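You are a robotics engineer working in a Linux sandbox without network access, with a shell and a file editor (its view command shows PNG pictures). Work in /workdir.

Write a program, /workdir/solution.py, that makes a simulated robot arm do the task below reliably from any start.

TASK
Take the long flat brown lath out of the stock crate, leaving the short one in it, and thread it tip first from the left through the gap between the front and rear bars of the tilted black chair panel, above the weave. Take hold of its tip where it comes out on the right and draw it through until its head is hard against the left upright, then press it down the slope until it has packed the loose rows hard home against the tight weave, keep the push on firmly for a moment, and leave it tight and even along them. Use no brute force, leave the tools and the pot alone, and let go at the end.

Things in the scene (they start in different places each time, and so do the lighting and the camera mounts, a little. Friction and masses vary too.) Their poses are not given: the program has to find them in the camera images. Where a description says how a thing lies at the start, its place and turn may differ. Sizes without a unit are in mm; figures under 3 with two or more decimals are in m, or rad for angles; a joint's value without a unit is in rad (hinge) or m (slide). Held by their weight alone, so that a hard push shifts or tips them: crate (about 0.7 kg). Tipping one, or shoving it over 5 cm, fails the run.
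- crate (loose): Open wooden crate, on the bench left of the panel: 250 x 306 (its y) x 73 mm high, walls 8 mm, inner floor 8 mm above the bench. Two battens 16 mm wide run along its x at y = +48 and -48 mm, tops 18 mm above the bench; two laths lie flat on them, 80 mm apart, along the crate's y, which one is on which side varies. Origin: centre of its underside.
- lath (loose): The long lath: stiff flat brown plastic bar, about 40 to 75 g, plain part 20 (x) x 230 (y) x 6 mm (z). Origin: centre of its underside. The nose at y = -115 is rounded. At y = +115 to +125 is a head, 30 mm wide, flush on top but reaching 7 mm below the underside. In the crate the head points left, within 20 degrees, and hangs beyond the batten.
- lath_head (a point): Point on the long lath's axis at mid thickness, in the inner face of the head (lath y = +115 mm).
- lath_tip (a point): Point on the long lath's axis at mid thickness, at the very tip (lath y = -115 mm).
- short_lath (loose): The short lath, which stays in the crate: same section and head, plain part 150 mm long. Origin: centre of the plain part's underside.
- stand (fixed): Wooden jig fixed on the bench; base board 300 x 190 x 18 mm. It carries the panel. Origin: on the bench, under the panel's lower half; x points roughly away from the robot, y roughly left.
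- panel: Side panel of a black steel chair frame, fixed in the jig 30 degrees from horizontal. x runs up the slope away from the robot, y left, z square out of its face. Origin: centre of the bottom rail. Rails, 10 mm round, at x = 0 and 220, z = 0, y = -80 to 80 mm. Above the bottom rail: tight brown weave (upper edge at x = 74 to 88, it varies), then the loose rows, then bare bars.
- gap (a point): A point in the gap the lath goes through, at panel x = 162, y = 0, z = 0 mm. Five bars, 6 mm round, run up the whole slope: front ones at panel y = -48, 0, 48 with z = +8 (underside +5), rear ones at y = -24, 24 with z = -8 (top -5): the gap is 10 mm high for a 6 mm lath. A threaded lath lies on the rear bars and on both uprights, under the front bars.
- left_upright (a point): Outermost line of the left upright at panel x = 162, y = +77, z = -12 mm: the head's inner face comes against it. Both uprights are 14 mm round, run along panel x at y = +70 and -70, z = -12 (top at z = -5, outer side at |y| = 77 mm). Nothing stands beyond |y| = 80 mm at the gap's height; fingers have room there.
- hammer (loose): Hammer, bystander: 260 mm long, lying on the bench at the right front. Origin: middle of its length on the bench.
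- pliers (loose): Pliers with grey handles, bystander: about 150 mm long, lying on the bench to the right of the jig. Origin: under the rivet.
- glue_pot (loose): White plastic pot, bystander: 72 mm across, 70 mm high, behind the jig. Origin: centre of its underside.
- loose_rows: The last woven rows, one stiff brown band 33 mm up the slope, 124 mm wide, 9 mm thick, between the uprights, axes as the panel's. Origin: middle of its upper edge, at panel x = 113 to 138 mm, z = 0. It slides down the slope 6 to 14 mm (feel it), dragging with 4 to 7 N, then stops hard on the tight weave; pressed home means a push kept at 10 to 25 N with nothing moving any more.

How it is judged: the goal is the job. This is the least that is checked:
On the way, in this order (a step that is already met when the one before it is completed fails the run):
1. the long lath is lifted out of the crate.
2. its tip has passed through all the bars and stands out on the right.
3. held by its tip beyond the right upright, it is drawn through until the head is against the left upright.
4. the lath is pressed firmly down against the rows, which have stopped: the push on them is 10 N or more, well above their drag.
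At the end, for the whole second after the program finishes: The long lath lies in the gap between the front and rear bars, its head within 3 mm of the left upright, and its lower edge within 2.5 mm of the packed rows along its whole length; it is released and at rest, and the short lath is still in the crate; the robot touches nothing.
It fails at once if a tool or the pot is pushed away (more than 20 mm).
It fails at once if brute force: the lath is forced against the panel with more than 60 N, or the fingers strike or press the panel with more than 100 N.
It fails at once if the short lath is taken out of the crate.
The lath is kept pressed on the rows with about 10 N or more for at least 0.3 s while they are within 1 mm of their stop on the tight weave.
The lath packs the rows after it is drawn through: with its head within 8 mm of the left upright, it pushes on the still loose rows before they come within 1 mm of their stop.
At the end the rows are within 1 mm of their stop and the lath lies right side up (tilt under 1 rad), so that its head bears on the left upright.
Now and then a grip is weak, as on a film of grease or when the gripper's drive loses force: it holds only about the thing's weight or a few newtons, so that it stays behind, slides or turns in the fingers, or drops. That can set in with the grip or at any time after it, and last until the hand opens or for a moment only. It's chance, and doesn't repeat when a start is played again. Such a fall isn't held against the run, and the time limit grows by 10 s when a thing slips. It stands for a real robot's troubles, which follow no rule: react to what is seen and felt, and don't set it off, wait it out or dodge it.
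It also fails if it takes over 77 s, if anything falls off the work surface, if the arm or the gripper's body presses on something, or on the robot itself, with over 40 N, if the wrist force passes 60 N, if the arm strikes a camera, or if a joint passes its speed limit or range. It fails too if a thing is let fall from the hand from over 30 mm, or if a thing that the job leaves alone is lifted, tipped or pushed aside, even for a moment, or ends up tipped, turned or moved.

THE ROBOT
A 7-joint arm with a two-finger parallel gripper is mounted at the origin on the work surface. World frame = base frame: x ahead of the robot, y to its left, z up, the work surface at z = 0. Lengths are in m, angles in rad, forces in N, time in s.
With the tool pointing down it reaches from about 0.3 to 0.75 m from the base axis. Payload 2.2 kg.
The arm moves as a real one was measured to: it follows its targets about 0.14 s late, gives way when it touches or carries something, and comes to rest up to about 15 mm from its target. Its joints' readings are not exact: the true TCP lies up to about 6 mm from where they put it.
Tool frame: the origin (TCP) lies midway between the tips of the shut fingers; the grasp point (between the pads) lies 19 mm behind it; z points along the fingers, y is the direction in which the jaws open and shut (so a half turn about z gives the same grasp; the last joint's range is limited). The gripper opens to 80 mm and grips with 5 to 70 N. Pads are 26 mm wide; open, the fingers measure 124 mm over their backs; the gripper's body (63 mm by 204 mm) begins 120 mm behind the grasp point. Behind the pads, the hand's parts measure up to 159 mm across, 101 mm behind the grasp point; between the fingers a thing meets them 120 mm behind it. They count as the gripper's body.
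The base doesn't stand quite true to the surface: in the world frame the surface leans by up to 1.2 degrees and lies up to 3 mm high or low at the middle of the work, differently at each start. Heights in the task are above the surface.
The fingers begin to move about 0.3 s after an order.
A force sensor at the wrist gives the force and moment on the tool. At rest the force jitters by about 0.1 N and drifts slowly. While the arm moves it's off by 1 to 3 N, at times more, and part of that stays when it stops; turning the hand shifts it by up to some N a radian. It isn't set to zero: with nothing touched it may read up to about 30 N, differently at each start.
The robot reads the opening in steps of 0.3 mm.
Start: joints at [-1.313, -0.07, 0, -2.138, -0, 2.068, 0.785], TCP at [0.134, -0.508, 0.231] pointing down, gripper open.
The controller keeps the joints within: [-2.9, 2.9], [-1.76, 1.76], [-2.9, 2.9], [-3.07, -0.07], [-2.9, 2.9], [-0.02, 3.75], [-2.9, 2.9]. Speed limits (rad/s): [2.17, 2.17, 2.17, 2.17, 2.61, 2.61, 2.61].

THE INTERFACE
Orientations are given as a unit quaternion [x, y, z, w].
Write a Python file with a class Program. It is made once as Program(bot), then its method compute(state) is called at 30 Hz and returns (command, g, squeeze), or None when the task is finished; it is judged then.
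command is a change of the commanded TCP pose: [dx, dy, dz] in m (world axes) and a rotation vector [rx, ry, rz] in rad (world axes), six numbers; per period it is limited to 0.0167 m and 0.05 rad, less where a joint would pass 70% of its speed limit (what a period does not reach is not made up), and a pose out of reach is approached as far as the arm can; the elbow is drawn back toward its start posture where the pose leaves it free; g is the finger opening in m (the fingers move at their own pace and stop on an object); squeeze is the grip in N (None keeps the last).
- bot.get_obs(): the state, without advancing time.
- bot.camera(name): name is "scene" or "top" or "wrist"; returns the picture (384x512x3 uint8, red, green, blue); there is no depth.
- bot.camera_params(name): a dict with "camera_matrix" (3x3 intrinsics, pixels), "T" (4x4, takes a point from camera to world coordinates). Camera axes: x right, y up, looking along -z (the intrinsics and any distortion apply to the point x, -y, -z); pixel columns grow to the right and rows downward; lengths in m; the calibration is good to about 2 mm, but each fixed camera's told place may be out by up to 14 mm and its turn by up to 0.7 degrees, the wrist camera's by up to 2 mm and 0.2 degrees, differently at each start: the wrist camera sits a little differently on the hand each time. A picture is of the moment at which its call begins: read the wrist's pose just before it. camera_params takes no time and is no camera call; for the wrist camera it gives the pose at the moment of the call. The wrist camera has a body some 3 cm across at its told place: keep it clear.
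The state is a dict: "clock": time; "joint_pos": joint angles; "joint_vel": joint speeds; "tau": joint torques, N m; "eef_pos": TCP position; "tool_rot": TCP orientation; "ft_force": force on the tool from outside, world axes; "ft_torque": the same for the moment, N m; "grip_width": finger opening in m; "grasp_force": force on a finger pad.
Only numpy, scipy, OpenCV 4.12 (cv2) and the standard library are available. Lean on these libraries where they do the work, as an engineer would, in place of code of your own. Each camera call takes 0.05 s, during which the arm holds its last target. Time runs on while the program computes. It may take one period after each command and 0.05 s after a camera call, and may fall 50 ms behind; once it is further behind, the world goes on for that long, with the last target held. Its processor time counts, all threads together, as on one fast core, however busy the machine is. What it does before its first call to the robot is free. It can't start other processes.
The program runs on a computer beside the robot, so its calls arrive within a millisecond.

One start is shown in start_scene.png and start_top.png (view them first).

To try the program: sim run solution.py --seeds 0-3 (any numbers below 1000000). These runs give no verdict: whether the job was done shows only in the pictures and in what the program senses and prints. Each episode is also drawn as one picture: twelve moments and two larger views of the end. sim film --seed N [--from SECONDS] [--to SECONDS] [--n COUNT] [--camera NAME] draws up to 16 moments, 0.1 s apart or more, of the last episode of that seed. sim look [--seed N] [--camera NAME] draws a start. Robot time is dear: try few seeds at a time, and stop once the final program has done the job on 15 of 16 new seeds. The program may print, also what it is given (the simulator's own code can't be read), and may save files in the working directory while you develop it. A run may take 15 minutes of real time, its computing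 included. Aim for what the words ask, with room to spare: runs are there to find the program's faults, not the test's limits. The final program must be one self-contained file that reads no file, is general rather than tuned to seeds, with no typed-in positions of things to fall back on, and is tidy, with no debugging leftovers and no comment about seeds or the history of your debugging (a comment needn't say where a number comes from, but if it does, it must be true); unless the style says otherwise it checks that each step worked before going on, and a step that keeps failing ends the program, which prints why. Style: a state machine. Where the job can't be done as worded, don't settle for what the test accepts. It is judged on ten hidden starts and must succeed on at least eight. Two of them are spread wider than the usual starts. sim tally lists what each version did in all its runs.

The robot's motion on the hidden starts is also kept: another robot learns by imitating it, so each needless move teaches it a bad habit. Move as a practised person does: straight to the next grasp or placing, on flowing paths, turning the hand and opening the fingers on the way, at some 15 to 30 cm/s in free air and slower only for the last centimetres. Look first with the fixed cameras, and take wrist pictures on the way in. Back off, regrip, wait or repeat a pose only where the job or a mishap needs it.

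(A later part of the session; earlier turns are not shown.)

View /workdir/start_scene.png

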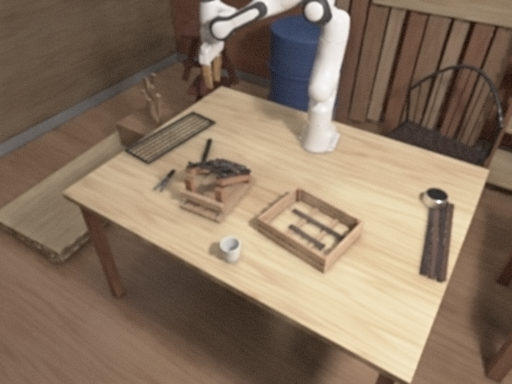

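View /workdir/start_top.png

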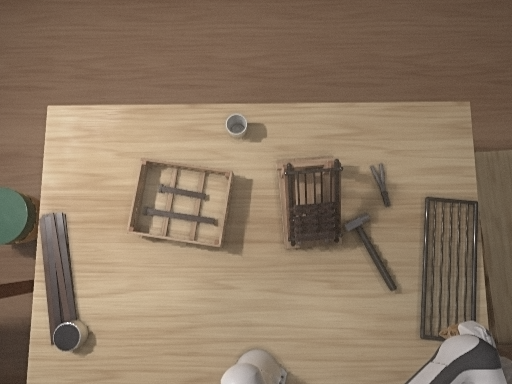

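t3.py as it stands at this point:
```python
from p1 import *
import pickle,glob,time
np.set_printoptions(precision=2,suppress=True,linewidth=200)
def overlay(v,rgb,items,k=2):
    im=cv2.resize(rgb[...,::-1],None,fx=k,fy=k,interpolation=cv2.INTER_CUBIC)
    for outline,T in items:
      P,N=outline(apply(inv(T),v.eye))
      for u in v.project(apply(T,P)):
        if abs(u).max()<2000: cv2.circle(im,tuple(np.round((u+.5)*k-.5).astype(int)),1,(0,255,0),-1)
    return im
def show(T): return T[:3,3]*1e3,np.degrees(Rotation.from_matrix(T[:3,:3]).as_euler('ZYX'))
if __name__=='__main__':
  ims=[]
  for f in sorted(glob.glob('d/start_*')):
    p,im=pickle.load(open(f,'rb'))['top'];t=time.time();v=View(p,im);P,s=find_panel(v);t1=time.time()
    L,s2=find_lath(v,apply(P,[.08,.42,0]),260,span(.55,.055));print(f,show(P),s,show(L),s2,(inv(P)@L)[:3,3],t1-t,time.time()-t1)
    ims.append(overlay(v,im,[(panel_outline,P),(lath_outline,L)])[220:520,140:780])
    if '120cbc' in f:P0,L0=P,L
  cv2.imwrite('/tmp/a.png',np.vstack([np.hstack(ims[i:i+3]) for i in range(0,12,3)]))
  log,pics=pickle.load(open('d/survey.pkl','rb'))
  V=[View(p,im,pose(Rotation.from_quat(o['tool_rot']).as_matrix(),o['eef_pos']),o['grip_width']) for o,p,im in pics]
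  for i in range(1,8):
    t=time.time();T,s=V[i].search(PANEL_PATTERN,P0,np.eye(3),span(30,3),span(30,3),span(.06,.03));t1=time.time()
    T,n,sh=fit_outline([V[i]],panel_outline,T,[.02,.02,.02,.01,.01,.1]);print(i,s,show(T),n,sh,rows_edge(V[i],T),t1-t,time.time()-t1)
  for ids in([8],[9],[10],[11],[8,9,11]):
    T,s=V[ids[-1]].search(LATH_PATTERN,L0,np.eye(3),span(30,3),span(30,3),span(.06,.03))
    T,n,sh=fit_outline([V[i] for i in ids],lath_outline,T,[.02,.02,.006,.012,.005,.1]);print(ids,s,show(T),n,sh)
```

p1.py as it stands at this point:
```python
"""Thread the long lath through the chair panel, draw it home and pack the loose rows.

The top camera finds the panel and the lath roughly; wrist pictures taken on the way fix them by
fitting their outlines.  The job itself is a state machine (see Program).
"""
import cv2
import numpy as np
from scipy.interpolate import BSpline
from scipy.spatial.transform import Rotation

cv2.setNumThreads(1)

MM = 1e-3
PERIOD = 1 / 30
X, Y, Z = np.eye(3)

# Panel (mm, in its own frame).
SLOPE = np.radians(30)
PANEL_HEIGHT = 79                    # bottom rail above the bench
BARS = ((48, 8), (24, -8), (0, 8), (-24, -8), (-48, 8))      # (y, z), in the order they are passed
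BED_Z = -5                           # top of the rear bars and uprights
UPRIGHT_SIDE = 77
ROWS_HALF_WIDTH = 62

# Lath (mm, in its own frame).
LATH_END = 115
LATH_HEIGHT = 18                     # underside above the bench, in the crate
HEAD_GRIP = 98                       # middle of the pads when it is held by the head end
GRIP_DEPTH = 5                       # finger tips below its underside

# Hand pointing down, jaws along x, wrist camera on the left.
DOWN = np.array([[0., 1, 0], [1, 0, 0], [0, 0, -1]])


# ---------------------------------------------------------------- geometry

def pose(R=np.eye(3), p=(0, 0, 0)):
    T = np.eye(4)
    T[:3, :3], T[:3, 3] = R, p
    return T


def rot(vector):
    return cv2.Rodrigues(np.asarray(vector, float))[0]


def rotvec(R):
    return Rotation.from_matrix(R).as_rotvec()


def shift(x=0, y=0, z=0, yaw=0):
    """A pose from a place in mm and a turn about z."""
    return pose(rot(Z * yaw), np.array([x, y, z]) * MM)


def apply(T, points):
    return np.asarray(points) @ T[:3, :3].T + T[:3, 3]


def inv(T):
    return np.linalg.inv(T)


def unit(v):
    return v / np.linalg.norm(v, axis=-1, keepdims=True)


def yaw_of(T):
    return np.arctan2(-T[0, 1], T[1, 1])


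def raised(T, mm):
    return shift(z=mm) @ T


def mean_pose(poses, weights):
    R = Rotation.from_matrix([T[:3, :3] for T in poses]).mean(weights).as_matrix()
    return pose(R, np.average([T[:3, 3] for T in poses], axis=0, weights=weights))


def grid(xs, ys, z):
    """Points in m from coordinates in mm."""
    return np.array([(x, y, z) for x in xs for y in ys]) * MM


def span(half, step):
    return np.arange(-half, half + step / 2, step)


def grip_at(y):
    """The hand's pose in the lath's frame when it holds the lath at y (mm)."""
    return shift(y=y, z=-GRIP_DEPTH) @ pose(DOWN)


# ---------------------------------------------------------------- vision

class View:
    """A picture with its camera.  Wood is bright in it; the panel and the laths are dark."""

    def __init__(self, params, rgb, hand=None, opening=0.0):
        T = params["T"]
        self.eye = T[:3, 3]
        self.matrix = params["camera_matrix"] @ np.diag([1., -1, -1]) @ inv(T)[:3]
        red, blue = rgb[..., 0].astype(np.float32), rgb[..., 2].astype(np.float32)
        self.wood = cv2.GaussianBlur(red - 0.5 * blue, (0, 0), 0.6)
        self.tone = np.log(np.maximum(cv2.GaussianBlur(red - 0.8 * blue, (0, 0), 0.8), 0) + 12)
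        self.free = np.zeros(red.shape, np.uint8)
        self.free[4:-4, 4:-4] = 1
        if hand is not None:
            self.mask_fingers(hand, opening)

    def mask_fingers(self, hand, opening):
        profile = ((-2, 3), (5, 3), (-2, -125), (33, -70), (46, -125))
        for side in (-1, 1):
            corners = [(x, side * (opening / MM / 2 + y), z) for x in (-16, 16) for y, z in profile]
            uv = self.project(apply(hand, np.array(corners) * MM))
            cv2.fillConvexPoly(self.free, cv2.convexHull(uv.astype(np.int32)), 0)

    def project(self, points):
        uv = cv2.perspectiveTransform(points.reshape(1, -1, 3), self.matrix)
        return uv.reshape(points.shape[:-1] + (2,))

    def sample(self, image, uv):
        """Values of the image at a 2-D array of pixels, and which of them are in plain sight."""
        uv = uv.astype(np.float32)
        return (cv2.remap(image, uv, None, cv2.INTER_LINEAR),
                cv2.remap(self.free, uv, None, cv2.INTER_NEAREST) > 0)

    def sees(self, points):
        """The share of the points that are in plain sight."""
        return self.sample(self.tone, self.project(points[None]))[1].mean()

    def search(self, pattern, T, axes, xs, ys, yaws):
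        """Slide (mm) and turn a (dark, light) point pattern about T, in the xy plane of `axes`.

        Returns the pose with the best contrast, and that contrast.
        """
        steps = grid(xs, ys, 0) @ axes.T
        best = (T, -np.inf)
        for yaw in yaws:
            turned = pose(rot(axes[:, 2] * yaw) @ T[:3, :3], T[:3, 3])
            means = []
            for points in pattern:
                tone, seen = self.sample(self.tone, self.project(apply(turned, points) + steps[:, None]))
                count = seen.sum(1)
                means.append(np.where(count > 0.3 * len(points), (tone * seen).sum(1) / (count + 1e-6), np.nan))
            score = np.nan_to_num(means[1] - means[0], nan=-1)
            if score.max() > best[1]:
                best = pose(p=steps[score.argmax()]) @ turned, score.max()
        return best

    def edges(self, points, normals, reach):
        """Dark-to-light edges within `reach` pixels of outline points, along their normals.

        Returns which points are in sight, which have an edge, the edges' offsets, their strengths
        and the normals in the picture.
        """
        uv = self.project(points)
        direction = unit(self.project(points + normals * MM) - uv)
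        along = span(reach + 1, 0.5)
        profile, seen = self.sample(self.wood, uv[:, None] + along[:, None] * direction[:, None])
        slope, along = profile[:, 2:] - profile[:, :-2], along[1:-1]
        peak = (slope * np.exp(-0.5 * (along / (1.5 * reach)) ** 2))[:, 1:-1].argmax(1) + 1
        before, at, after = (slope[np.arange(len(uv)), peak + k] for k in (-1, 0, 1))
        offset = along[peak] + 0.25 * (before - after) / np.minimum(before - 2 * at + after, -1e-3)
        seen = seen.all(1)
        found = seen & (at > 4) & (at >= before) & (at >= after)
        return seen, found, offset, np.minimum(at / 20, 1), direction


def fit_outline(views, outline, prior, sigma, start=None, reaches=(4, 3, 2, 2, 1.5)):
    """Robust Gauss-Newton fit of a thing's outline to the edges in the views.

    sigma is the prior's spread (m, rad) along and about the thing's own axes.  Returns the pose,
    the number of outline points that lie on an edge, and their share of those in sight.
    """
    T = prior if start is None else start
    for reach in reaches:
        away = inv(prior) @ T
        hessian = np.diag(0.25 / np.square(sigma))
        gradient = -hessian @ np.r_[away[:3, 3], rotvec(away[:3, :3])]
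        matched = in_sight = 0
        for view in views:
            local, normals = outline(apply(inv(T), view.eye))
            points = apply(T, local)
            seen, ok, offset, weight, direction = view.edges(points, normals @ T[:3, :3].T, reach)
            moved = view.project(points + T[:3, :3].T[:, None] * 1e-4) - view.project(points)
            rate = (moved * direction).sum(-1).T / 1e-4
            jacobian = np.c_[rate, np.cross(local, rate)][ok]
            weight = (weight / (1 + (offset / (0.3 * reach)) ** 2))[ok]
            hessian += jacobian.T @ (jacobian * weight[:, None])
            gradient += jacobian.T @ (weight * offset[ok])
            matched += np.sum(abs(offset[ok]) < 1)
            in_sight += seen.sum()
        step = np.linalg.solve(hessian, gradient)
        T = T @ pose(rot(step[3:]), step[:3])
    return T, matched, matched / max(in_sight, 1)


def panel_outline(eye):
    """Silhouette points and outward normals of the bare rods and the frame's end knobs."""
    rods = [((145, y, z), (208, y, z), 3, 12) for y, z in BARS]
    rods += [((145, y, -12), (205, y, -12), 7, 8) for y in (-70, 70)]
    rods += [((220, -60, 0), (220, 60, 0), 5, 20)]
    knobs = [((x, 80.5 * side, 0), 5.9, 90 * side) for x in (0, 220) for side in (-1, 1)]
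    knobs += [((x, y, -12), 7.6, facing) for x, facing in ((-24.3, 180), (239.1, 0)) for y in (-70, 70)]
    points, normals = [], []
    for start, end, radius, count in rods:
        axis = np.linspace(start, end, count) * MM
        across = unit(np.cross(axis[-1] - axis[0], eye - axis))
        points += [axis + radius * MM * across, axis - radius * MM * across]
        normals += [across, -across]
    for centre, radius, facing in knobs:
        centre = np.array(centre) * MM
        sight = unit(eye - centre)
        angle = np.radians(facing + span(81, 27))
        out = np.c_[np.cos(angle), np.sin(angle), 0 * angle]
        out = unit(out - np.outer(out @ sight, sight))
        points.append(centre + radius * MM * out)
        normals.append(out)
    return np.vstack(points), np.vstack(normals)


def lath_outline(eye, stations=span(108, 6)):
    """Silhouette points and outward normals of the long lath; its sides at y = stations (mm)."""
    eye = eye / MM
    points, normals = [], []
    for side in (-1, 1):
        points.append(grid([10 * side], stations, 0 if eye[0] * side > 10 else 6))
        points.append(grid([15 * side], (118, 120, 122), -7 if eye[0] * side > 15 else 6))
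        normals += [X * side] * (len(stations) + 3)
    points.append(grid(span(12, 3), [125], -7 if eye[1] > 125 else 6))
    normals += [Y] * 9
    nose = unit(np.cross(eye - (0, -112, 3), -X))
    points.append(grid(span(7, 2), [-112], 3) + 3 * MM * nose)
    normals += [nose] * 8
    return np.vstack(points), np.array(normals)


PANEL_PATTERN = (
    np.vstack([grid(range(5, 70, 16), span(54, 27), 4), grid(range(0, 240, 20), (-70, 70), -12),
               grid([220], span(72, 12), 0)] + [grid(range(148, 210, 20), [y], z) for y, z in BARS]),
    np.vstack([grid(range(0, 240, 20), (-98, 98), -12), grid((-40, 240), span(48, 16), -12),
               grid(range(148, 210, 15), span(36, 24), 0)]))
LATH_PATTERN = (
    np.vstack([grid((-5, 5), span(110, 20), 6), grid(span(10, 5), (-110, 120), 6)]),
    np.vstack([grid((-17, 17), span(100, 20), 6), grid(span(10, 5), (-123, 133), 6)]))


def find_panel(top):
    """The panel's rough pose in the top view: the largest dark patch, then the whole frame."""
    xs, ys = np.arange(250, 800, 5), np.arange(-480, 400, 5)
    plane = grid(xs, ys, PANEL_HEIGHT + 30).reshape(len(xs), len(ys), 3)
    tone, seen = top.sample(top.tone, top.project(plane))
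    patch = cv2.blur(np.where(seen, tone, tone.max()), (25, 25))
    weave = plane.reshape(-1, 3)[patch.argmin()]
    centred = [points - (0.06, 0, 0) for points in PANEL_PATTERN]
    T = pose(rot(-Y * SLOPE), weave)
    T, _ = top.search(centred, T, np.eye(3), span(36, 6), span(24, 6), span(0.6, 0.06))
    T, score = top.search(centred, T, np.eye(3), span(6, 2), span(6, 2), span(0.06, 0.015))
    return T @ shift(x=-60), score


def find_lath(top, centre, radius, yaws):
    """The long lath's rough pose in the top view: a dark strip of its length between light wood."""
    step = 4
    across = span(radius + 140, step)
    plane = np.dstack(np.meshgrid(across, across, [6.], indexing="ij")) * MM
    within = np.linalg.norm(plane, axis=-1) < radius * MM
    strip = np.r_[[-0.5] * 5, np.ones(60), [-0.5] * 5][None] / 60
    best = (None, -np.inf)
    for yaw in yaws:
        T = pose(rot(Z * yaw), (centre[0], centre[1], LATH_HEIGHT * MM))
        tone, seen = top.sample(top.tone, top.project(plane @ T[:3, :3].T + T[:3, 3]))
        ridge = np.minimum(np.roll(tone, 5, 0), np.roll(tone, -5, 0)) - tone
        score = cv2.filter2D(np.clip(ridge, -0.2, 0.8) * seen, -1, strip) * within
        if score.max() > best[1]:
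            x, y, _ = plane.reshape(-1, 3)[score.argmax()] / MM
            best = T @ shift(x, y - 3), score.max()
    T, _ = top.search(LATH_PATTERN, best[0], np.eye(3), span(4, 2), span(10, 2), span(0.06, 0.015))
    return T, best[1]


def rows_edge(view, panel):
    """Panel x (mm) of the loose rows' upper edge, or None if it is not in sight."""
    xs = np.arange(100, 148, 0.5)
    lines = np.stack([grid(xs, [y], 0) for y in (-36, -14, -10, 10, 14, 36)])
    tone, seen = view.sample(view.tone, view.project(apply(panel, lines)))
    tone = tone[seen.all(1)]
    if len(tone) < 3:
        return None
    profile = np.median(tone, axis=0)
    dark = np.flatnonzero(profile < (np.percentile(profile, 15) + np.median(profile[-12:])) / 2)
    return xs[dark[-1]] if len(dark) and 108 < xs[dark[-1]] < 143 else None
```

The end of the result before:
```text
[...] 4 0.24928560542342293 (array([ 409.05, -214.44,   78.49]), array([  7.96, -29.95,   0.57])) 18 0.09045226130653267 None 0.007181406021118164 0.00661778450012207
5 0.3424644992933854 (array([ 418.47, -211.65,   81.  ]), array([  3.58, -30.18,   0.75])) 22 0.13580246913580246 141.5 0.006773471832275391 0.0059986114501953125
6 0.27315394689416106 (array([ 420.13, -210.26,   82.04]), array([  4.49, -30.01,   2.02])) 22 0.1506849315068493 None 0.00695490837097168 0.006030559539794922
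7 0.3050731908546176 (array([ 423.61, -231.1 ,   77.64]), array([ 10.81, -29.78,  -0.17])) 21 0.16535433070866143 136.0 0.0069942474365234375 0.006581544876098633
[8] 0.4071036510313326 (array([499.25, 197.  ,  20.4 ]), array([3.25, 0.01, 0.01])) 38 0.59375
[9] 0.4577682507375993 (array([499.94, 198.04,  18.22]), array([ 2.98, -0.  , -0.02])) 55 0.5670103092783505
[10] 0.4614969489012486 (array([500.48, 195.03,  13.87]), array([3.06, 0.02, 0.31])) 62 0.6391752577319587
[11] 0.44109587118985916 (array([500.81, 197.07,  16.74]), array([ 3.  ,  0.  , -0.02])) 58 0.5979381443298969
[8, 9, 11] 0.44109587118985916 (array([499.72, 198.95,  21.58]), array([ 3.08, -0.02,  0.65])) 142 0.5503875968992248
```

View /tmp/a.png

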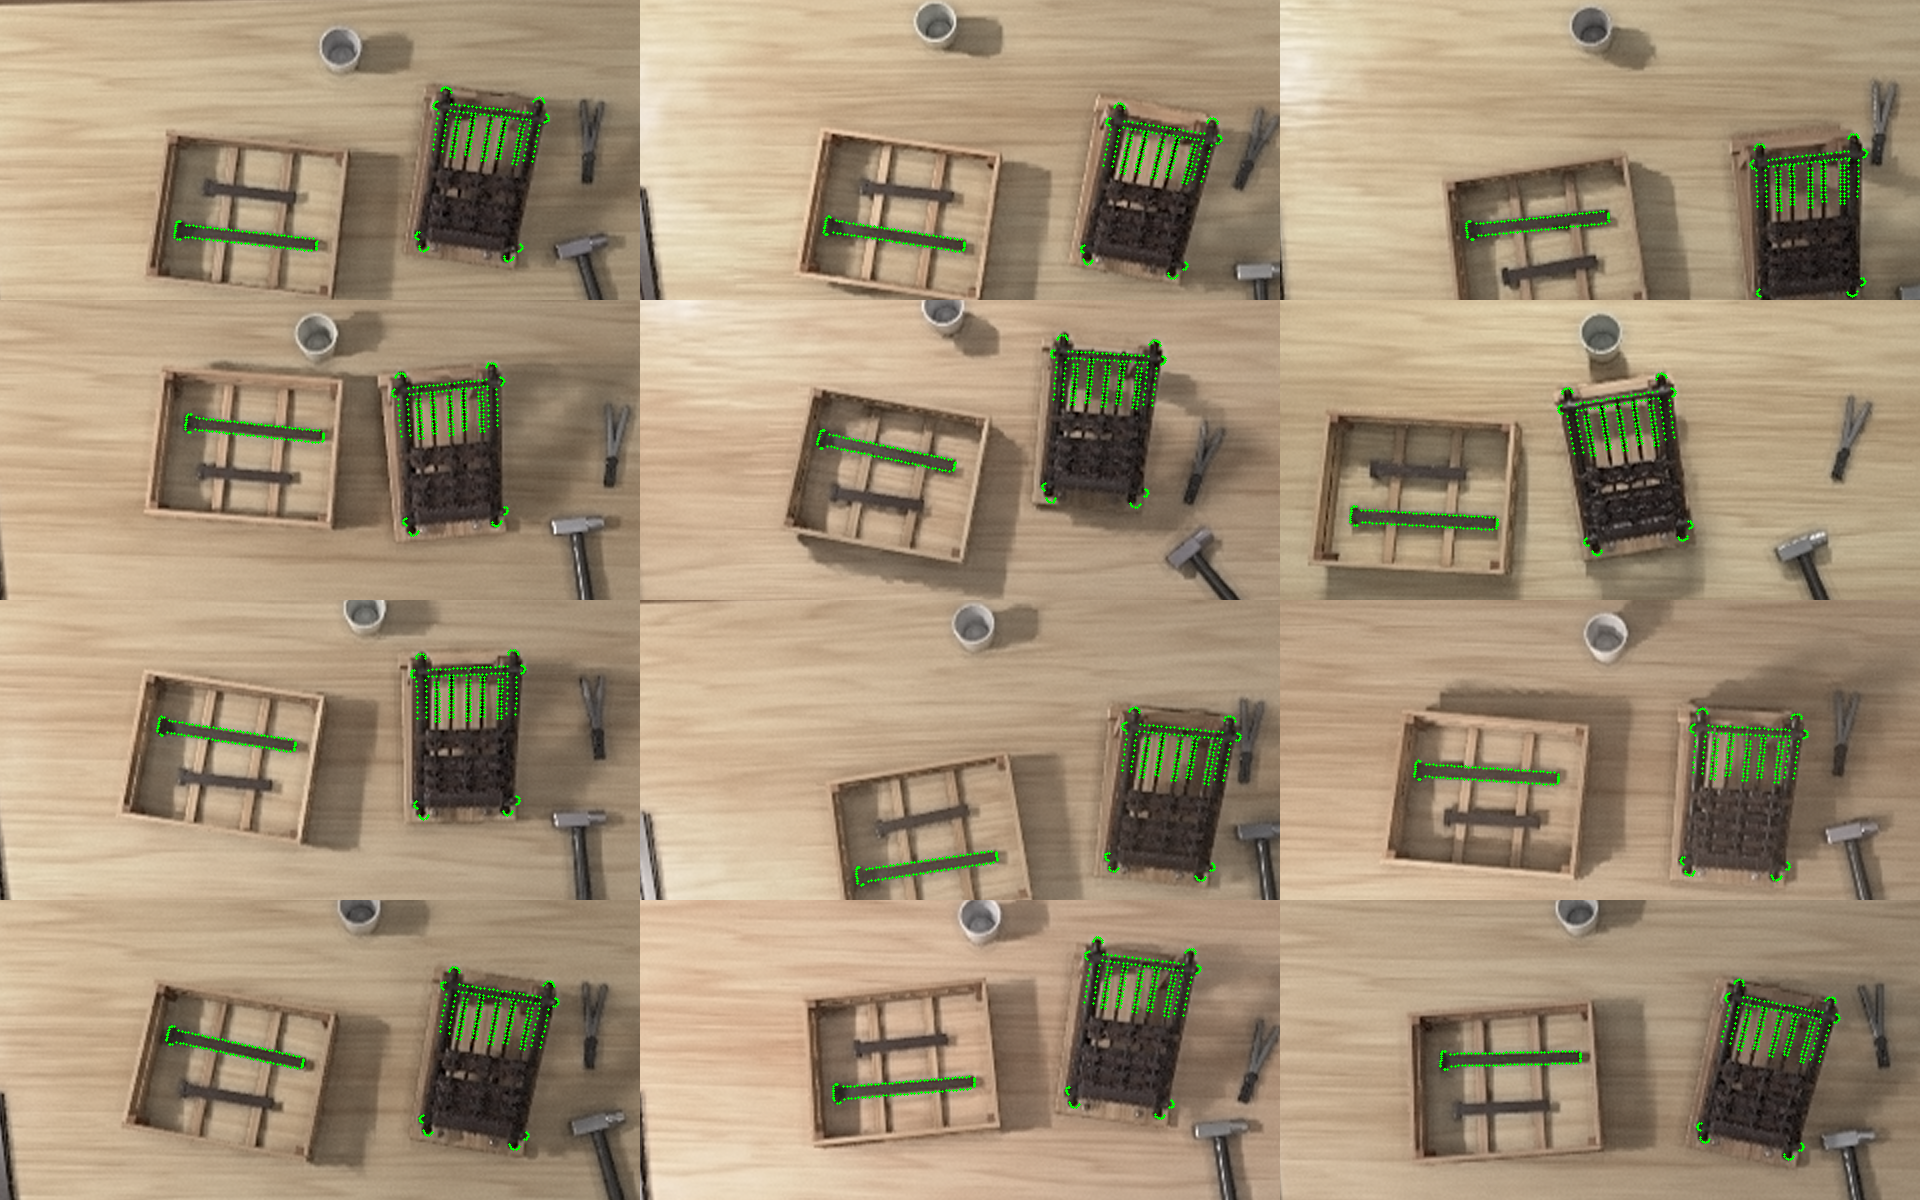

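```bash
cd /workdir; sed -i "s/'120cbc' in f/'f6112e' in f/" t3.py; cat >> t3.py <<'E'
  cv2.imwrite('/tmp/a.png',np.hstack([overlay(V[i],pics[i][2],[(lath_outline,T)],4)[:1500,1200:1800] for i in(8,9,11)]))
E
python3 t3.py | tail -12
```

View /tmp/a.png

```text
1 0.6544453751701984 (array([ 438.58, -192.38,   79.22]), array([-13.55, -30.  ,   0.33])) 3 0.10714285714285714 None 0.007628440856933594 0.005957841873168945
2 0.8998354472510655 (array([ 444.75, -170.37,   79.92]), array([-11.91, -29.72,   0.75])) 137 0.85625 120.5 0.007348060607910156 0.00617671012878418
3 0.8999549620111758 (array([ 444.68, -170.5 ,   79.72]), array([-11.91, -29.76,   0.61])) 132 0.8098159509202454 120.5 0.006415367126464844 0.006424903869628906
4 0.8430365980595487 (array([ 447.44, -170.79,   79.63]), array([-11.66, -29.7 ,   0.42])) 128 0.6736842105263158 120.5 0.006742715835571289 0.00599217414855957
5 0.923458885839894 (array([ 447.67, -169.87,   80.26]), array([-11.79, -29.18,   0.43])) 89 0.6691729323308271 120.5 0.0070192813873291016 0.006248950958251953
6 0.934627812669635 (array([ 446.89, -171.43,   79.29]), array([-11.73, -29.45,   0.51])) 105 0.7191780821917808 120.0 0.007134914398193359 0.007581233978271484
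7 0.8960130109354196 (array([ 446.55, -171.23,   79.59]), array([-11.71, -29.78,  -0.05])) 63 0.5779816513761468 None 0.0073392391204833984 0.006324052810668945
[8] 0.7021218619401255 (array([585.39, 222.16,   9.57]), array([ 1.96, -0.  ,  0.13])) 47 0.7833333333333333
[9] 0.7300741665459478 (array([584.98, 226.27,  13.78]), array([1.83, 0.  , 0.  ])) 57 0.8260869565217391
[10] 0.721389009546952 (array([585.27, 226.73,  12.73]), array([1.88, 0.  , 0.02])) 49 0.7205882352941176
[11] 0.7423074416782369 (array([585.86, 222.06,  15.64]), array([ 1.97,  0.  , -0.05])) 28 0.7
[8, 9, 11] 0.7423074416782369 (array([582.34, 222.97,  20.59]), array([ 1.77, -0.01,  0.58])) 113 0.6807228915662651
```

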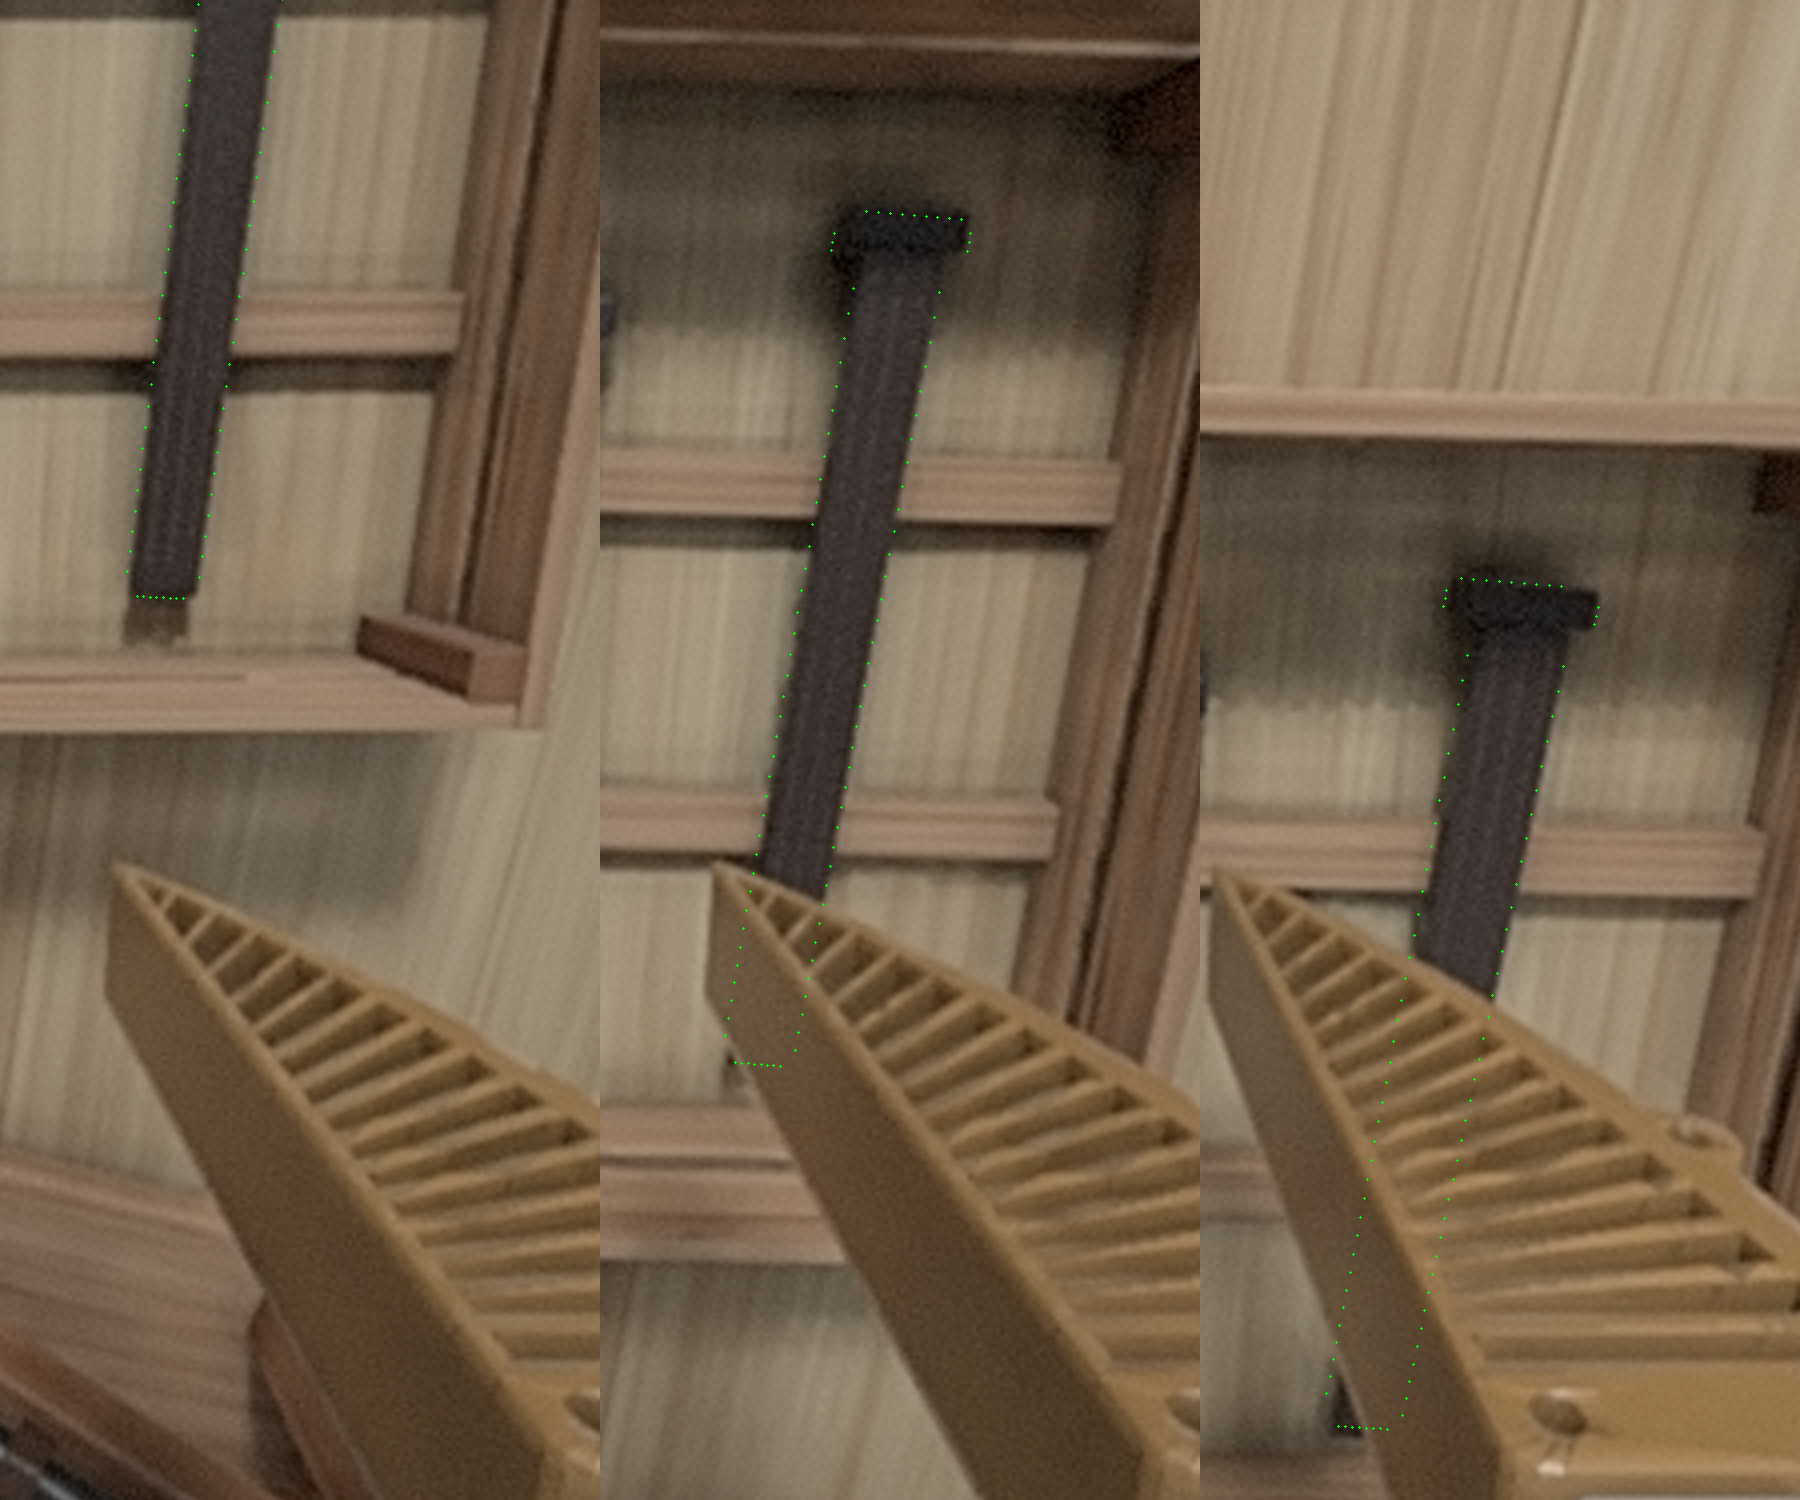

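```bash
cd /workdir; python3 - <<'E'
s=open('p1.py').read()
a=s.index('def fit_outline');b=s.index('def panel_outline')
s=s[:a]+'''def fit_outline(views, outline, prior, sigma, start=None, reaches=(4, 3, 2, 2, 1.5, 1.5)):
    """Robust Gauss-Newton fit of a thing's outline to the edges in the views.

    sigma is the prior's spread (m, rad) along and about the thing's own axes.  A seventh unknown,
    the bloom, is how many pixels all edges seem to lie outside the true outline.  Returns the pose,
    the number of outline points that lie on an edge, and their share of those in sight.
    """
    T, bloom = prior if start is None else start, 0.0
    for reach in reaches:
        away = inv(prior) @ T
        hessian = np.diag(0.25 / np.square(np.r_[sigma, 0.5]))
        gradient = -hessian @ np.r_[away[:3, 3], rotvec(away[:3, :3]), bloom]
        matched = in_sight = 0
        for view in views:
            local, normals = outline(apply(inv(T), view.eye))
            points = apply(T, local)
            seen, ok, offset, weight, direction = view.edges(points, normals @ T[:3, :3].T, reach)
            moved = view.project(points + T[:3, :3].T[:, None] * 1e-4) - view.project(points)
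            rate = (moved * direction).sum(-1).T / 1e-4
            jacobian = np.c_[rate, np.cross(local, rate), np.ones(len(rate))][ok]
            residual = offset[ok] - bloom
            weight = weight[ok] / (1 + (residual / (0.3 * reach)) ** 2)
            hessian += jacobian.T @ (jacobian * weight[:, None])
            gradient += jacobian.T @ (weight * residual)
            matched += np.sum(abs(residual) < 1)
            in_sight += seen.sum()
        step = np.linalg.solve(hessian, gradient)
        T, bloom = T @ pose(rot(step[3:6]), step[:3]), bloom + step[6]
    return T, matched, matched / max(in_sight, 1)


'''+s[b:]
open('p1.py','w').write(s)
E
python3 t3.py | tail -12
cat > p2.py <<'E'


# ---------------------------------------------------------------- motion

class Arm:
    """Makes the soft, sticky arm follow a reference pose of the hand (`ref`).

    The reference is commanded as it is, plus a PI correction of how far the hand is from where an
    ideal, equally late arm would be.
    """
    DELAY, LAG = 0.05, 0.09
    GAIN, INTEGRAL_GAIN = 0.7, 4.5
    MAX_TRIM = np.repeat([0.015, 0.05], 3)
    MAX_STEP = (0.015, 0.04)

    def __init__(self, state):
        self.hand = self.hand_of(state)
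        self.ref = self.ideal = self.commanded = self.hand
        self.clock, self.dt = state["clock"], PERIOD
        self.history = [(self.clock, self.ref)]
        self.trim = np.zeros(6)
        self.error = np.zeros(6)
        self.soft = []                       # world directions left to the arm's own compliance
        self.force = self.torque = np.zeros(3)
        self.wrench = self.zero = np.r_[state["ft_force"], state["ft_torque"]]
        self.opening, self.squeeze = 0.08, 70.0
        self.width = state["grip_width"]

    @staticmethod
    def hand_of(state):
        return pose(Rotation.from_quat(state["tool_rot"]).as_matrix(), state["eef_pos"])

    @staticmethod
    def between(a, b):
        return np.r_[b[:3, 3] - a[:3, 3], rotvec(b[:3, :3] @ a[:3, :3].T)]

    @staticmethod
    def moved(T, step):
        return pose(rot(step[3:]) @ T[:3, :3], T[:3, 3] + step[:3])

    def sense(self, state):
        self.dt, self.clock = max(state["clock"] - self.clock, 1e-3), state["clock"]
        self.hand, self.width = self.hand_of(state), state["grip_width"]
        self.wrench = 0.5 * (self.wrench + np.r_[state["ft_force"], state["ft_torque"]])
        self.force, self.torque = np.split(self.wrench - self.zero, 2)
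        while len(self.history) > 1 and self.history[1][0] <= self.clock - self.DELAY:
            del self.history[0]
        share = 1 - np.exp(-self.dt / self.LAG)
        self.ideal = self.moved(self.ideal, share * self.between(self.ideal, self.history[0][1]))

    def tare(self):
        self.zero = self.wrench
        self.force = self.torque = np.zeros(3)

    def command(self):
        self.history.append((self.clock, self.ref))
        error = self.between(self.hand, self.ideal)
        for direction in self.soft:
            error[:3] -= direction * (direction @ error[:3])
        self.error += 0.6 * (error - self.error)
        self.trim = np.clip(self.trim + self.INTEGRAL_GAIN * min(self.dt, 0.1) * error,
                            -self.MAX_TRIM, self.MAX_TRIM)
        step = self.between(self.commanded, self.moved(self.ref, self.trim + self.GAIN * self.error))
        step /= max(1, *(np.linalg.norm(part) / most for part, most in zip(np.split(step, 2), self.MAX_STEP)))
        self.commanded = self.moved(self.commanded, step)
        return step, self.opening, self.squeeze

    def nudge(self, velocity, spin=np.zeros(3)):
        """Move the reference on for one period."""
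        self.ref = self.moved(self.ref, np.r_[velocity, spin] * min(self.dt, 0.1))

    def travel(self, waypoints, speed=0.28, accel=0.6, end_speed=0.01):
        """Glide along the B-spline from here whose control poses are waypoints().

        The waypoints may change on the way.  Yields the distance still to go.
        """
        def coordinates(T):
            return np.r_[T[:3, 3], Rotation.from_matrix(T[:3, :3] @ DOWN).as_euler("ZYX")]

        start = coordinates(self.ref)
        control = np.array([start] + [coordinates(T) for T in waypoints()])
        degree = min(3, len(control) - 1)
        knots = np.r_[[0] * degree, np.linspace(0, 1, len(control) - degree + 1), [1] * degree]
        us = np.linspace(0, 1, 200)
        basis = BSpline.design_matrix(us, knots, degree).toarray()
        metric = np.repeat([1, 0.2], 3)
        u = v = 0.0
        while u < 1:
            dt = min(self.dt, 0.07)
            control[1:] += 0.3 * ([coordinates(T) for T in waypoints()] - control[1:])
            curve = basis @ control
            steps = np.diff(curve * metric, axis=0)
            lengths = np.linalg.norm(steps, axis=1) + 1e-9
            arc = np.r_[0, np.cumsum(lengths)]
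            bend = np.linalg.norm(np.diff(steps / lengths[:, None], axis=0), axis=1) / lengths[1:]
            limit = np.r_[speed ** 2, accel / (bend + 1e-6), end_speed ** 2]
            done = np.interp(u, us, arc)
            allowed = np.sqrt((limit + accel * (arc - done))[arc >= done].min())
            v = min(v + accel * dt, speed, allowed)
            u = np.interp(done + v * dt, arc, us)
            here = BSpline(knots, control, degree)(u)
            self.ref = pose(Rotation.from_euler("ZYX", here[3:]).as_matrix() @ DOWN, here[:3])
            yield max(arc[-1] - done - v * dt, 0)

    def wait(self, seconds):
        end = self.clock + seconds
        while self.clock < end:
            yield

    def settle(self, tolerance=1.5 * MM, timeout=0.7):
        end = self.clock + timeout
        while self.clock < end:
            off = self.between(self.hand, self.ref)
            if np.linalg.norm(off[:3]) < tolerance and np.linalg.norm(off[3:]) < 0.008:
                return
            yield
E
cat > p3.py <<'E'


# ---------------------------------------------------------------- the job

class Failure(Exception):
    """The job cannot go on."""


class Program:
    """Each state is a generator that yields once per control period and returns the next state."""

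    def __init__(self, bot):
        self.bot = bot
        self.arm = None
        self.machine = self.run()
        self.panel = None            # world pose of the panel
        self.panel_fits = []         # (pose, weight) from wrist pictures
        self.rows_seen = []          # panel x of the loose rows' upper edge, mm
        self.lath = None             # world pose of the lath where it was last seen lying
        self.grip = None             # pose of the hand in the held lath's frame

    def compute(self, state):
        if self.arm is None:
            self.arm = Arm(state)
        self.arm.sense(state)
        try:
            next(self.machine)
        except StopIteration:
            return None
        return self.arm.command()

    def run(self):
        state = self.survey
        try:
            while state is not None:
                print(f"{self.arm.clock:5.1f} s  {state.__name__}")
                state = yield from state()
        except Failure as why:
            print(f"Giving up: {why}")

    # ---- looking

    def look(self, name="wrist"):
        params = self.bot.camera_params(name)
        if name != "wrist":
            return View(params, self.bot.camera(name))
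        state = self.bot.get_obs()
        return View(params, self.bot.camera(name), Arm.hand_of(state), state["grip_width"])

    def would_see(self, points):
        """Whether the points are in the wrist camera's clear field, beyond the fingers."""
        params = self.bot.camera_params("wrist")
        local = apply(inv(params["T"]), points) * (1, -1, -1) @ params["camera_matrix"].T
        u, v = (local[:, :2] / local[:, 2:]).T
        return np.all((u > 8) & (u < 504) & (v > 8) & (v < 235))

    def measure_panel(self, view):
        T = self.panel
        if not self.panel_fits:
            T, _ = view.search(PANEL_PATTERN, T, np.eye(3), span(36, 3), span(36, 3), span(0.06, 0.03))
        T, matched, share = fit_outline([view], panel_outline, T, (0.02, 0.02, 0.02, 0.015, 0.015, 0.1))
        dbg("panel", show(T), matched, share, rows_edge(view, T))
        if matched < 70 or share < 0.5:
            return None
        self.panel_fits.append((T, matched ** 2))
        self.panel = mean_pose(*zip(*self.panel_fits))
        return T

    def level(self, T):
        """T with the bench's lean, as the panel shows it."""
        bench = self.panel[:3, :3] @ rot(Y * SLOPE)
        return pose(bench @ rot(Z * (yaw_of(T) - yaw_of(self.panel))), T[:3, 3])

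    def held(self):
        """The held lath's pose in the panel's frame."""
        return inv(self.panel) @ self.arm.hand @ inv(self.grip)

    def hand_for(self, x, tip_y, z):
        """The hand's pose that puts the held lath's tip at this place of the panel (underside, mm)."""
        return self.panel @ shift(x, tip_y + LATH_END, z) @ self.grip

    # ---- states

    def survey(self):
        """Find the panel and the long lath in the top picture."""
        top = self.look("top")
        self.panel, panel_score = find_panel(top)
        self.lath, lath_score = find_lath(top, apply(self.panel, (0.08, 0.42, 0)), 260, span(0.66, 0.055))
        dbg(show(self.panel), panel_score, show(self.lath), lath_score)
        if panel_score < 0.25 or lath_score < 0.25:
            raise Failure("the panel or the lath is not in the top picture")
        yield
        return self.reach_lath

    def reach_lath(self):
        """Sweep over the panel and along the lath to its head end, measuring both on the way."""
        arm = self.arm
        rough = self.panel
        hover = pose(rot(Z * yaw_of(rough)) @ DOWN, apply(rough, (0.09, 0, 0)) * (1, 1, 0) + Z * 0.25)
        side = hover[:3, 0]

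        def waypoints():
            grasp = self.lath @ grip_at(HEAD_GRIP)
            return [pose(rot(Z * -0.5) @ hover[:3, :3], hover[:3, 3] - 0.22 * side - 0.04 * X),
                    pose(hover[:3, :3], hover[:3, 3] - 0.08 * side),
                    pose(hover[:3, :3], hover[:3, 3] + 0.08 * side),
                    raised(self.lath @ grip_at(-30), 150), raised(grasp, 125), raised(grasp, 60), grasp]

        frame = grid((0, 220), (-60, 60), 0)
        views, last, prior = [], -np.inf, None
        for to_go in arm.travel(waypoints):
            along, height = apply(inv(self.lath), arm.hand[:3, 3])[1:] / MM
            if arm.clock - last > 0.2 and self.would_see(apply(self.panel, frame)):
                view, last = self.look(), arm.clock
                T = self.measure_panel(view)
                if T is not None:
                    self.rows_seen.append(rows_edge(view, T))
            elif arm.clock - last > 0.3 and along > -90 and height > 45:
                if not self.panel_fits:
                    raise Failure("the wrist camera did not find the panel")
                views.append(self.look())
                last = arm.clock
                if prior is None:
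                    prior = self.level(self.lath)
                    prior[2, 3] = (self.panel @ pose(rot(Y * SLOPE))) [2, 3] - (PANEL_HEIGHT - LATH_HEIGHT) * MM
                    normal = prior[:3, 2]
                    prior[2, 3] -= normal[:2] @ (prior[:2, 3] - self.panel[:2, 3])
                    prior[:2, 3] += self.panel[:2, 3] - rough[:2, 3]
                    prior, score = views[0].search(LATH_PATTERN, prior, prior[:3, :3], span(30, 3), span(30, 3), span(0.06, 0.03))
                    self.lath = prior
                    dbg("lath prior", show(prior), score)
                self.lath, matched, share = fit_outline(views, lath_outline, prior, (0.02, 0.02, 0.003, 0.005, 0.004, 0.1), self.lath)
                dbg("lath", show(self.lath), matched, share, along, height)
            if along > 30:
                arm.opening = 0.046
            yield
        return self.take_lath

    def close_on_lath(self):
        arm = self.arm
        yield from arm.settle()
        arm.opening = 0.0
        end, last = arm.clock + 1.5, arm.width
        while arm.clock < end and not (arm.width < 0.023 and abs(arm.width - last) < 2e-4):
            last = arm.width
            yield
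        self.grip = inv(self.lath) @ arm.hand
        dbg("closed", arm.width, show(self.grip @ pose(DOWN)), arm.force)
        self.grip = shift(y=self.grip[1, 3] / MM, z=self.grip[2, 3] / MM) @ pose(
            rot(rotvec(self.grip[:3, :3] @ DOWN) * X) @ DOWN)
        return 0.016 < arm.width < 0.023

    def take_lath(self):
        self.arm.tare()
        if not (yield from self.close_on_lath()):
            raise Failure("missed the lath")
        return self.carry

    def carry(self):
        arm = self.arm
        rows = [x for x in self.rows_seen if x is not None]
        self.rows = np.median(rows) if rows else 138
        self.lane = self.rows + 10 + 8
        start = arm.ref
        route = [raised(start, 50), raised(start, 110), self.hand_for(self.lane, 105, 18),
                 self.hand_for(self.lane, 61, 14), self.hand_for(self.lane, 61, BED_Z + 6)]
        for to_go in arm.travel(lambda: route, speed=0.22, end_speed=0.015):
            yield
        self.look()
        return self.touch_upright

    def touch_upright(self):
        arm = self.arm
        axes = self.panel[:3, :3]
        arm.tare()
        while True:
            arm.nudge(-0.012 * axes[:, 2])
            tip = apply(self.held(), (0, -0.115, 0)) / MM
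            if -arm.torque @ axes[:, 0] > 0.3:
                break
            if tip[2] < BED_Z - 10:
                raise Failure("no upright")
            yield
        dbg("touch", tip, arm.force @ axes, arm.torque @ axes)
        self.tip_error = tip[2] - BED_Z
        return self.thread

    def thread(self):
        arm = self.arm
        axes = self.panel[:3, :3]
        z = BED_Z + self.tip_error + 2
        end = 84 + 13 - self.grip[1, 3] / MM - LATH_END
        route = [self.hand_for(self.lane, 61, z), self.hand_for(self.lane, 55, z), self.hand_for(self.lane, end, z)]
        for _ in arm.travel(lambda: route, speed=0.06, accel=0.15):
            if arm.force @ axes[:, 1] > 10:
                raise Failure("jam")
            yield
        yield from arm.settle()
        self.look()
        self.lath = self.panel @ shift(self.lane, self.held()[1, 3] / MM, BED_Z)
        return self.cross_over

    def let_go(self):
        arm = self.arm
        arm.opening = 0.05
        end = arm.clock + 1.2
        while arm.width < 0.032 and arm.clock < end:
            yield

    def cross_over(self):
        arm = self.arm
        yield from self.let_go()
        start = arm.ref
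        back = shift(z=-1)

        def waypoints():
            lath = inv(self.panel) @ self.lath
            grasp = self.lath @ grip_at(max(-LATH_END + 14, -200))
            return [start @ shift(z=-35), start @ shift(z=-65), grasp @ shift(z=-65), grasp @ shift(z=-35), grasp]

        last = arm.clock
        prior = self.lath
        for to_go in arm.travel(waypoints, speed=0.22):
            here = apply(inv(self.panel), arm.hand[:3, 3]) / MM
            if arm.clock - last > 0.3 and here[2] > 10:
                view, last = self.look(), arm.clock
                T, score = view.search(LATH_PATTERN, self.lath, self.panel[:3, :3], span(15, 1.5), span(9, 1.5), span(0.06, 0.02))
                T, matched, share = fit_outline([view], lath_outline, T, (0.02, 0.005, 0.001, 0.002, 0.002, 0.1))
                dbg("in panel", here, show(inv(self.panel) @ T), matched, share, score)
                if matched > 25:
                    self.lath = T
            yield
        return self.draw

    def draw(self):
        arm = self.arm
        axes = self.panel[:3, :3]
        arm.tare()
        if not (yield from self.close_on_lath()):
            raise Failure("missed the tip")
        speed = 0
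        while arm.force @ axes[:, 1] < 8:
            gap = self.held()[1, 3] / MM + LATH_END - UPRIGHT_SIDE
            speed = min(speed + 0.3 * arm.dt, np.clip(gap * 4 * MM - 0.02, 0.018, 0.08))
            arm.nudge(-speed * axes[:, 1])
            if gap < 3:
                arm.soft = [axes[:, 1]]
            if gap < -10:
                raise Failure("no head")
            yield
        dbg("drawn", show(self.held()), arm.force @ axes, arm.torque @ axes)
        return self.press

    def press(self):
        arm = self.arm
        axes = self.panel[:3, :3]
        arm.soft = [axes[:, 0], axes[:, 1]]
        firm = 0
        end = arm.clock + 8
        while firm < 1.0 and arm.clock < end:
            push, pull, _ = arm.force @ axes
            moment = arm.torque @ axes[:, 2]
            spin = np.clip(0.03 * (-moment - push * 0.11), -0.03, 0.03) * -1
            arm.nudge(axes @ (-np.clip(0.003 * (17 - push), -0.02, 0.03), -np.clip(0.003 * (3 - pull), -0.02, 0.02), 0), spin * axes[:, 2])
            firm = firm + arm.dt if push > 14 else 0
            yield
        dbg("pressed", show(self.held()), arm.force @ axes, arm.torque @ axes, arm.width)
        self.look()
        end = arm.clock + 2
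        while arm.clock < end and push > 3:
            push, pull, _ = arm.force @ axes
            moment = arm.torque @ axes[:, 2]
            spin = np.clip(0.03 * (-moment - push * 0.137), -0.03, 0.03) * -1
            arm.nudge(axes @ (-np.clip(0.004 * (1 - push), -0.03, 0.03), -np.clip(0.003 * (2 - pull), -0.02, 0.02), 0), spin * axes[:, 2])
            yield
        dbg("eased", show(self.held()), arm.force @ axes, arm.torque @ axes, arm.width)
        self.lath = self.panel @ self.held()
        return self.withdraw

    def withdraw(self):
        arm = self.arm
        yield from self.let_go()
        start = arm.ref
        for _ in arm.travel(lambda: [start @ shift(z=-40), start @ shift(x=20, z=-90)], speed=0.2):
            yield
        yield from arm.wait(0.2)
        view = self.look()
        P = self.measure_panel(view)
        T, matched, share = fit_outline([view], lath_outline, self.lath, (0.02, 0.005, 0.001, 0.002, 0.002, 0.1))
        dbg("final", show(inv(P) @ T), matched, share)
        return None
E
cat > dev.py <<'E'


import pickle, os
np.set_printoptions(precision=2, suppress=True, linewidth=200)
_P = Program
_cur = []
def show(T): return "%s %s" % (T[:3, 3] * 1e3, np.degrees(Rotation.from_matrix(T[:3, :3]).as_euler('ZYX')))
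def dbg(*a): print("   %.2f" % _cur[0].arm.clock, *[round(float(x), 4) if isinstance(x, (float, np.floating)) else x for x in a])
class _Bot:
    def __init__(s, b): s.b = b; s.pics = []
    def get_obs(s): return s.b.get_obs()
    def camera_params(s, n): return s.b.camera_params(n)
    def camera(s, n):
        o, p = s.b.get_obs(), s.b.camera_params(n); im = s.b.camera(n); s.pics.append((o, p, im, n)); return im
class Program(_P):
    def __init__(s, bot):
        super().__init__(_Bot(bot)); s.log = []; _cur[:] = [s]
    def compute(s, st):
        try:
            r = super().compute(st)
        except Exception:
            import traceback; print(traceback.format_exc()); r = None
        a = s.arm
        s.log.append(dict(st=st, ref=a.ref, ideal=a.ideal, hand=a.hand, cmd=a.commanded, F=a.force, M=a.torque, panel=s.panel, grip=s.grip))
        if r is None or (st['clock'] > 72 and not hasattr(s, 'saved')):
            s.saved = 1
            n = 'd/run_%s.pkl' % os.urandom(2).hex(); print(n)
            pickle.dump((s.log, s.bot.pics), open(n, 'wb'))
        return r
E
cat > go.sh <<'E'
cat p1.py p2.py p3.py dev.py > devrun.py; sim run devrun.py --seeds $1
E
sh go.sh 0
```

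```text
1 0.6544453751701984 (array([ 434.72, -191.13,   80.12]), array([-12.38, -30.  ,  -0.25])) 2 0.07142857142857142 None 0.00716853141784668 0.006379604339599609
2 0.8998354472510655 (array([ 444.73, -170.38,   79.97]), array([-11.9 , -29.73,   0.79])) 134 0.8375 120.5 0.006527900695800781 0.007019996643066406
3 0.8999549620111758 (array([ 444.68, -170.46,   79.99]), array([-11.93, -29.71,   0.62])) 134 0.8322981366459627 120.5 0.005951881408691406 0.0061359405517578125
4 0.8430365980595487 (array([ 447.16, -170.61,   80.1 ]), array([-11.74, -29.43,   0.56])) 140 0.7407407407407407 120.5 0.00628209114074707 0.006244182586669922
5 0.923458885839894 (array([ 447.73, -169.88,   80.09]), array([-11.81, -29.22,   0.45])) 87 0.6541353383458647 120.5 0.006354570388793945 0.006280422210693359
6 0.934627812669635 (array([ 446.68, -171.17,   79.32]), array([-11.79, -29.65,   0.57])) 103 0.7054794520547946 120.5 0.0065746307373046875 0.006147623062133789
7 0.8960130109354196 (array([ 446.29, -171.12,   80.01]), array([-11.67, -29.94,  -0.1 ])) 54 0.4954128440366973 None 0.006167173385620117 0.006064891815185547
[8] 0.7021218619401255 (array([583.15, 222.55,  17.16]), array([ 1.9 , -0.  ,  0.03])) 44 0.7586206896551724
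[9] 0.7300741665459478 (array([583.87, 225.72,  16.94]), array([ 1.8 ,  0.  , -0.04])) 50 0.7352941176470589
[10] 0.721389009546952 (array([583.6 , 225.86,  17.44]), array([ 1.95, -0.  ,  0.06])) 47 0.6911764705882353
[11] 0.7423074416782369 (array([585.2 , 222.14,  16.98]), array([ 1.91,  0.  , -0.03])) 29 0.725
[8, 9, 11] 0.7423074416782369 (array([579.96, 223.21,  27.58]), array([ 1.95, -0.01,  0.33])) 118 0.7239263803680982
seed 0: ran (12.13 s)
  peaks (forces smoothed over 0.04 s; joint_speed as a share of its limit): {'wrist_N': 7.2, 'joint_speed': 0.35}
  printed:
      0.0 s  survey
       0.00 [ 449.02 -168.93   79.  ] [-11.17 -30.     0.  ] 0.6396 [584.56 229.81  18.  ] [1.43 0.   0.  ] 0.5911
      0.1 s  reach_lath
       2.85 panel [ 445.76 -171.54   79.73] [-11.81 -29.52   0.61] 166 0.7034 120.5
       3.07 panel [ 446.17 -171.23   79.68] [-11.83 -29.47   0.7 ] 152 0.76 120.5
       4.42 lath prior [581.71 218.34  22.26] [1.44 0.36 0.66] 0.6977
       4.42 lath [580.73 217.86  22.23] [1.99 0.36 0.66] 63 0.7326 -83.8034 162.7599
       4.73 lath [580.93 217.26  21.96] [1.98 0.36 0.63] 127 0.6902 7.3236 137.5673
       5.05 lath [581.13 216.64  18.7 ] [2.   0.36 0.64] 209 0.7438 70.9225 116.0646
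       5.37 lath [581.33 215.95  17.42] [1.98 0.46 0.57] 291 0.7886 98.4611 64.0729
      5.9 s  take_lath
       7.28 closed 0.0162 [ -0.04 102.74  -4.24] [ 0.05 -0.05  0.24] [ 0.79 -0.46  6.47]
      7.3 s  carry
      9.4 s  touch_upright
    Giving up: no upright
    d/run_e07a.pkl
seed 0 drawn, picture: /workdir/pics/film_15_0.png
1 run
```

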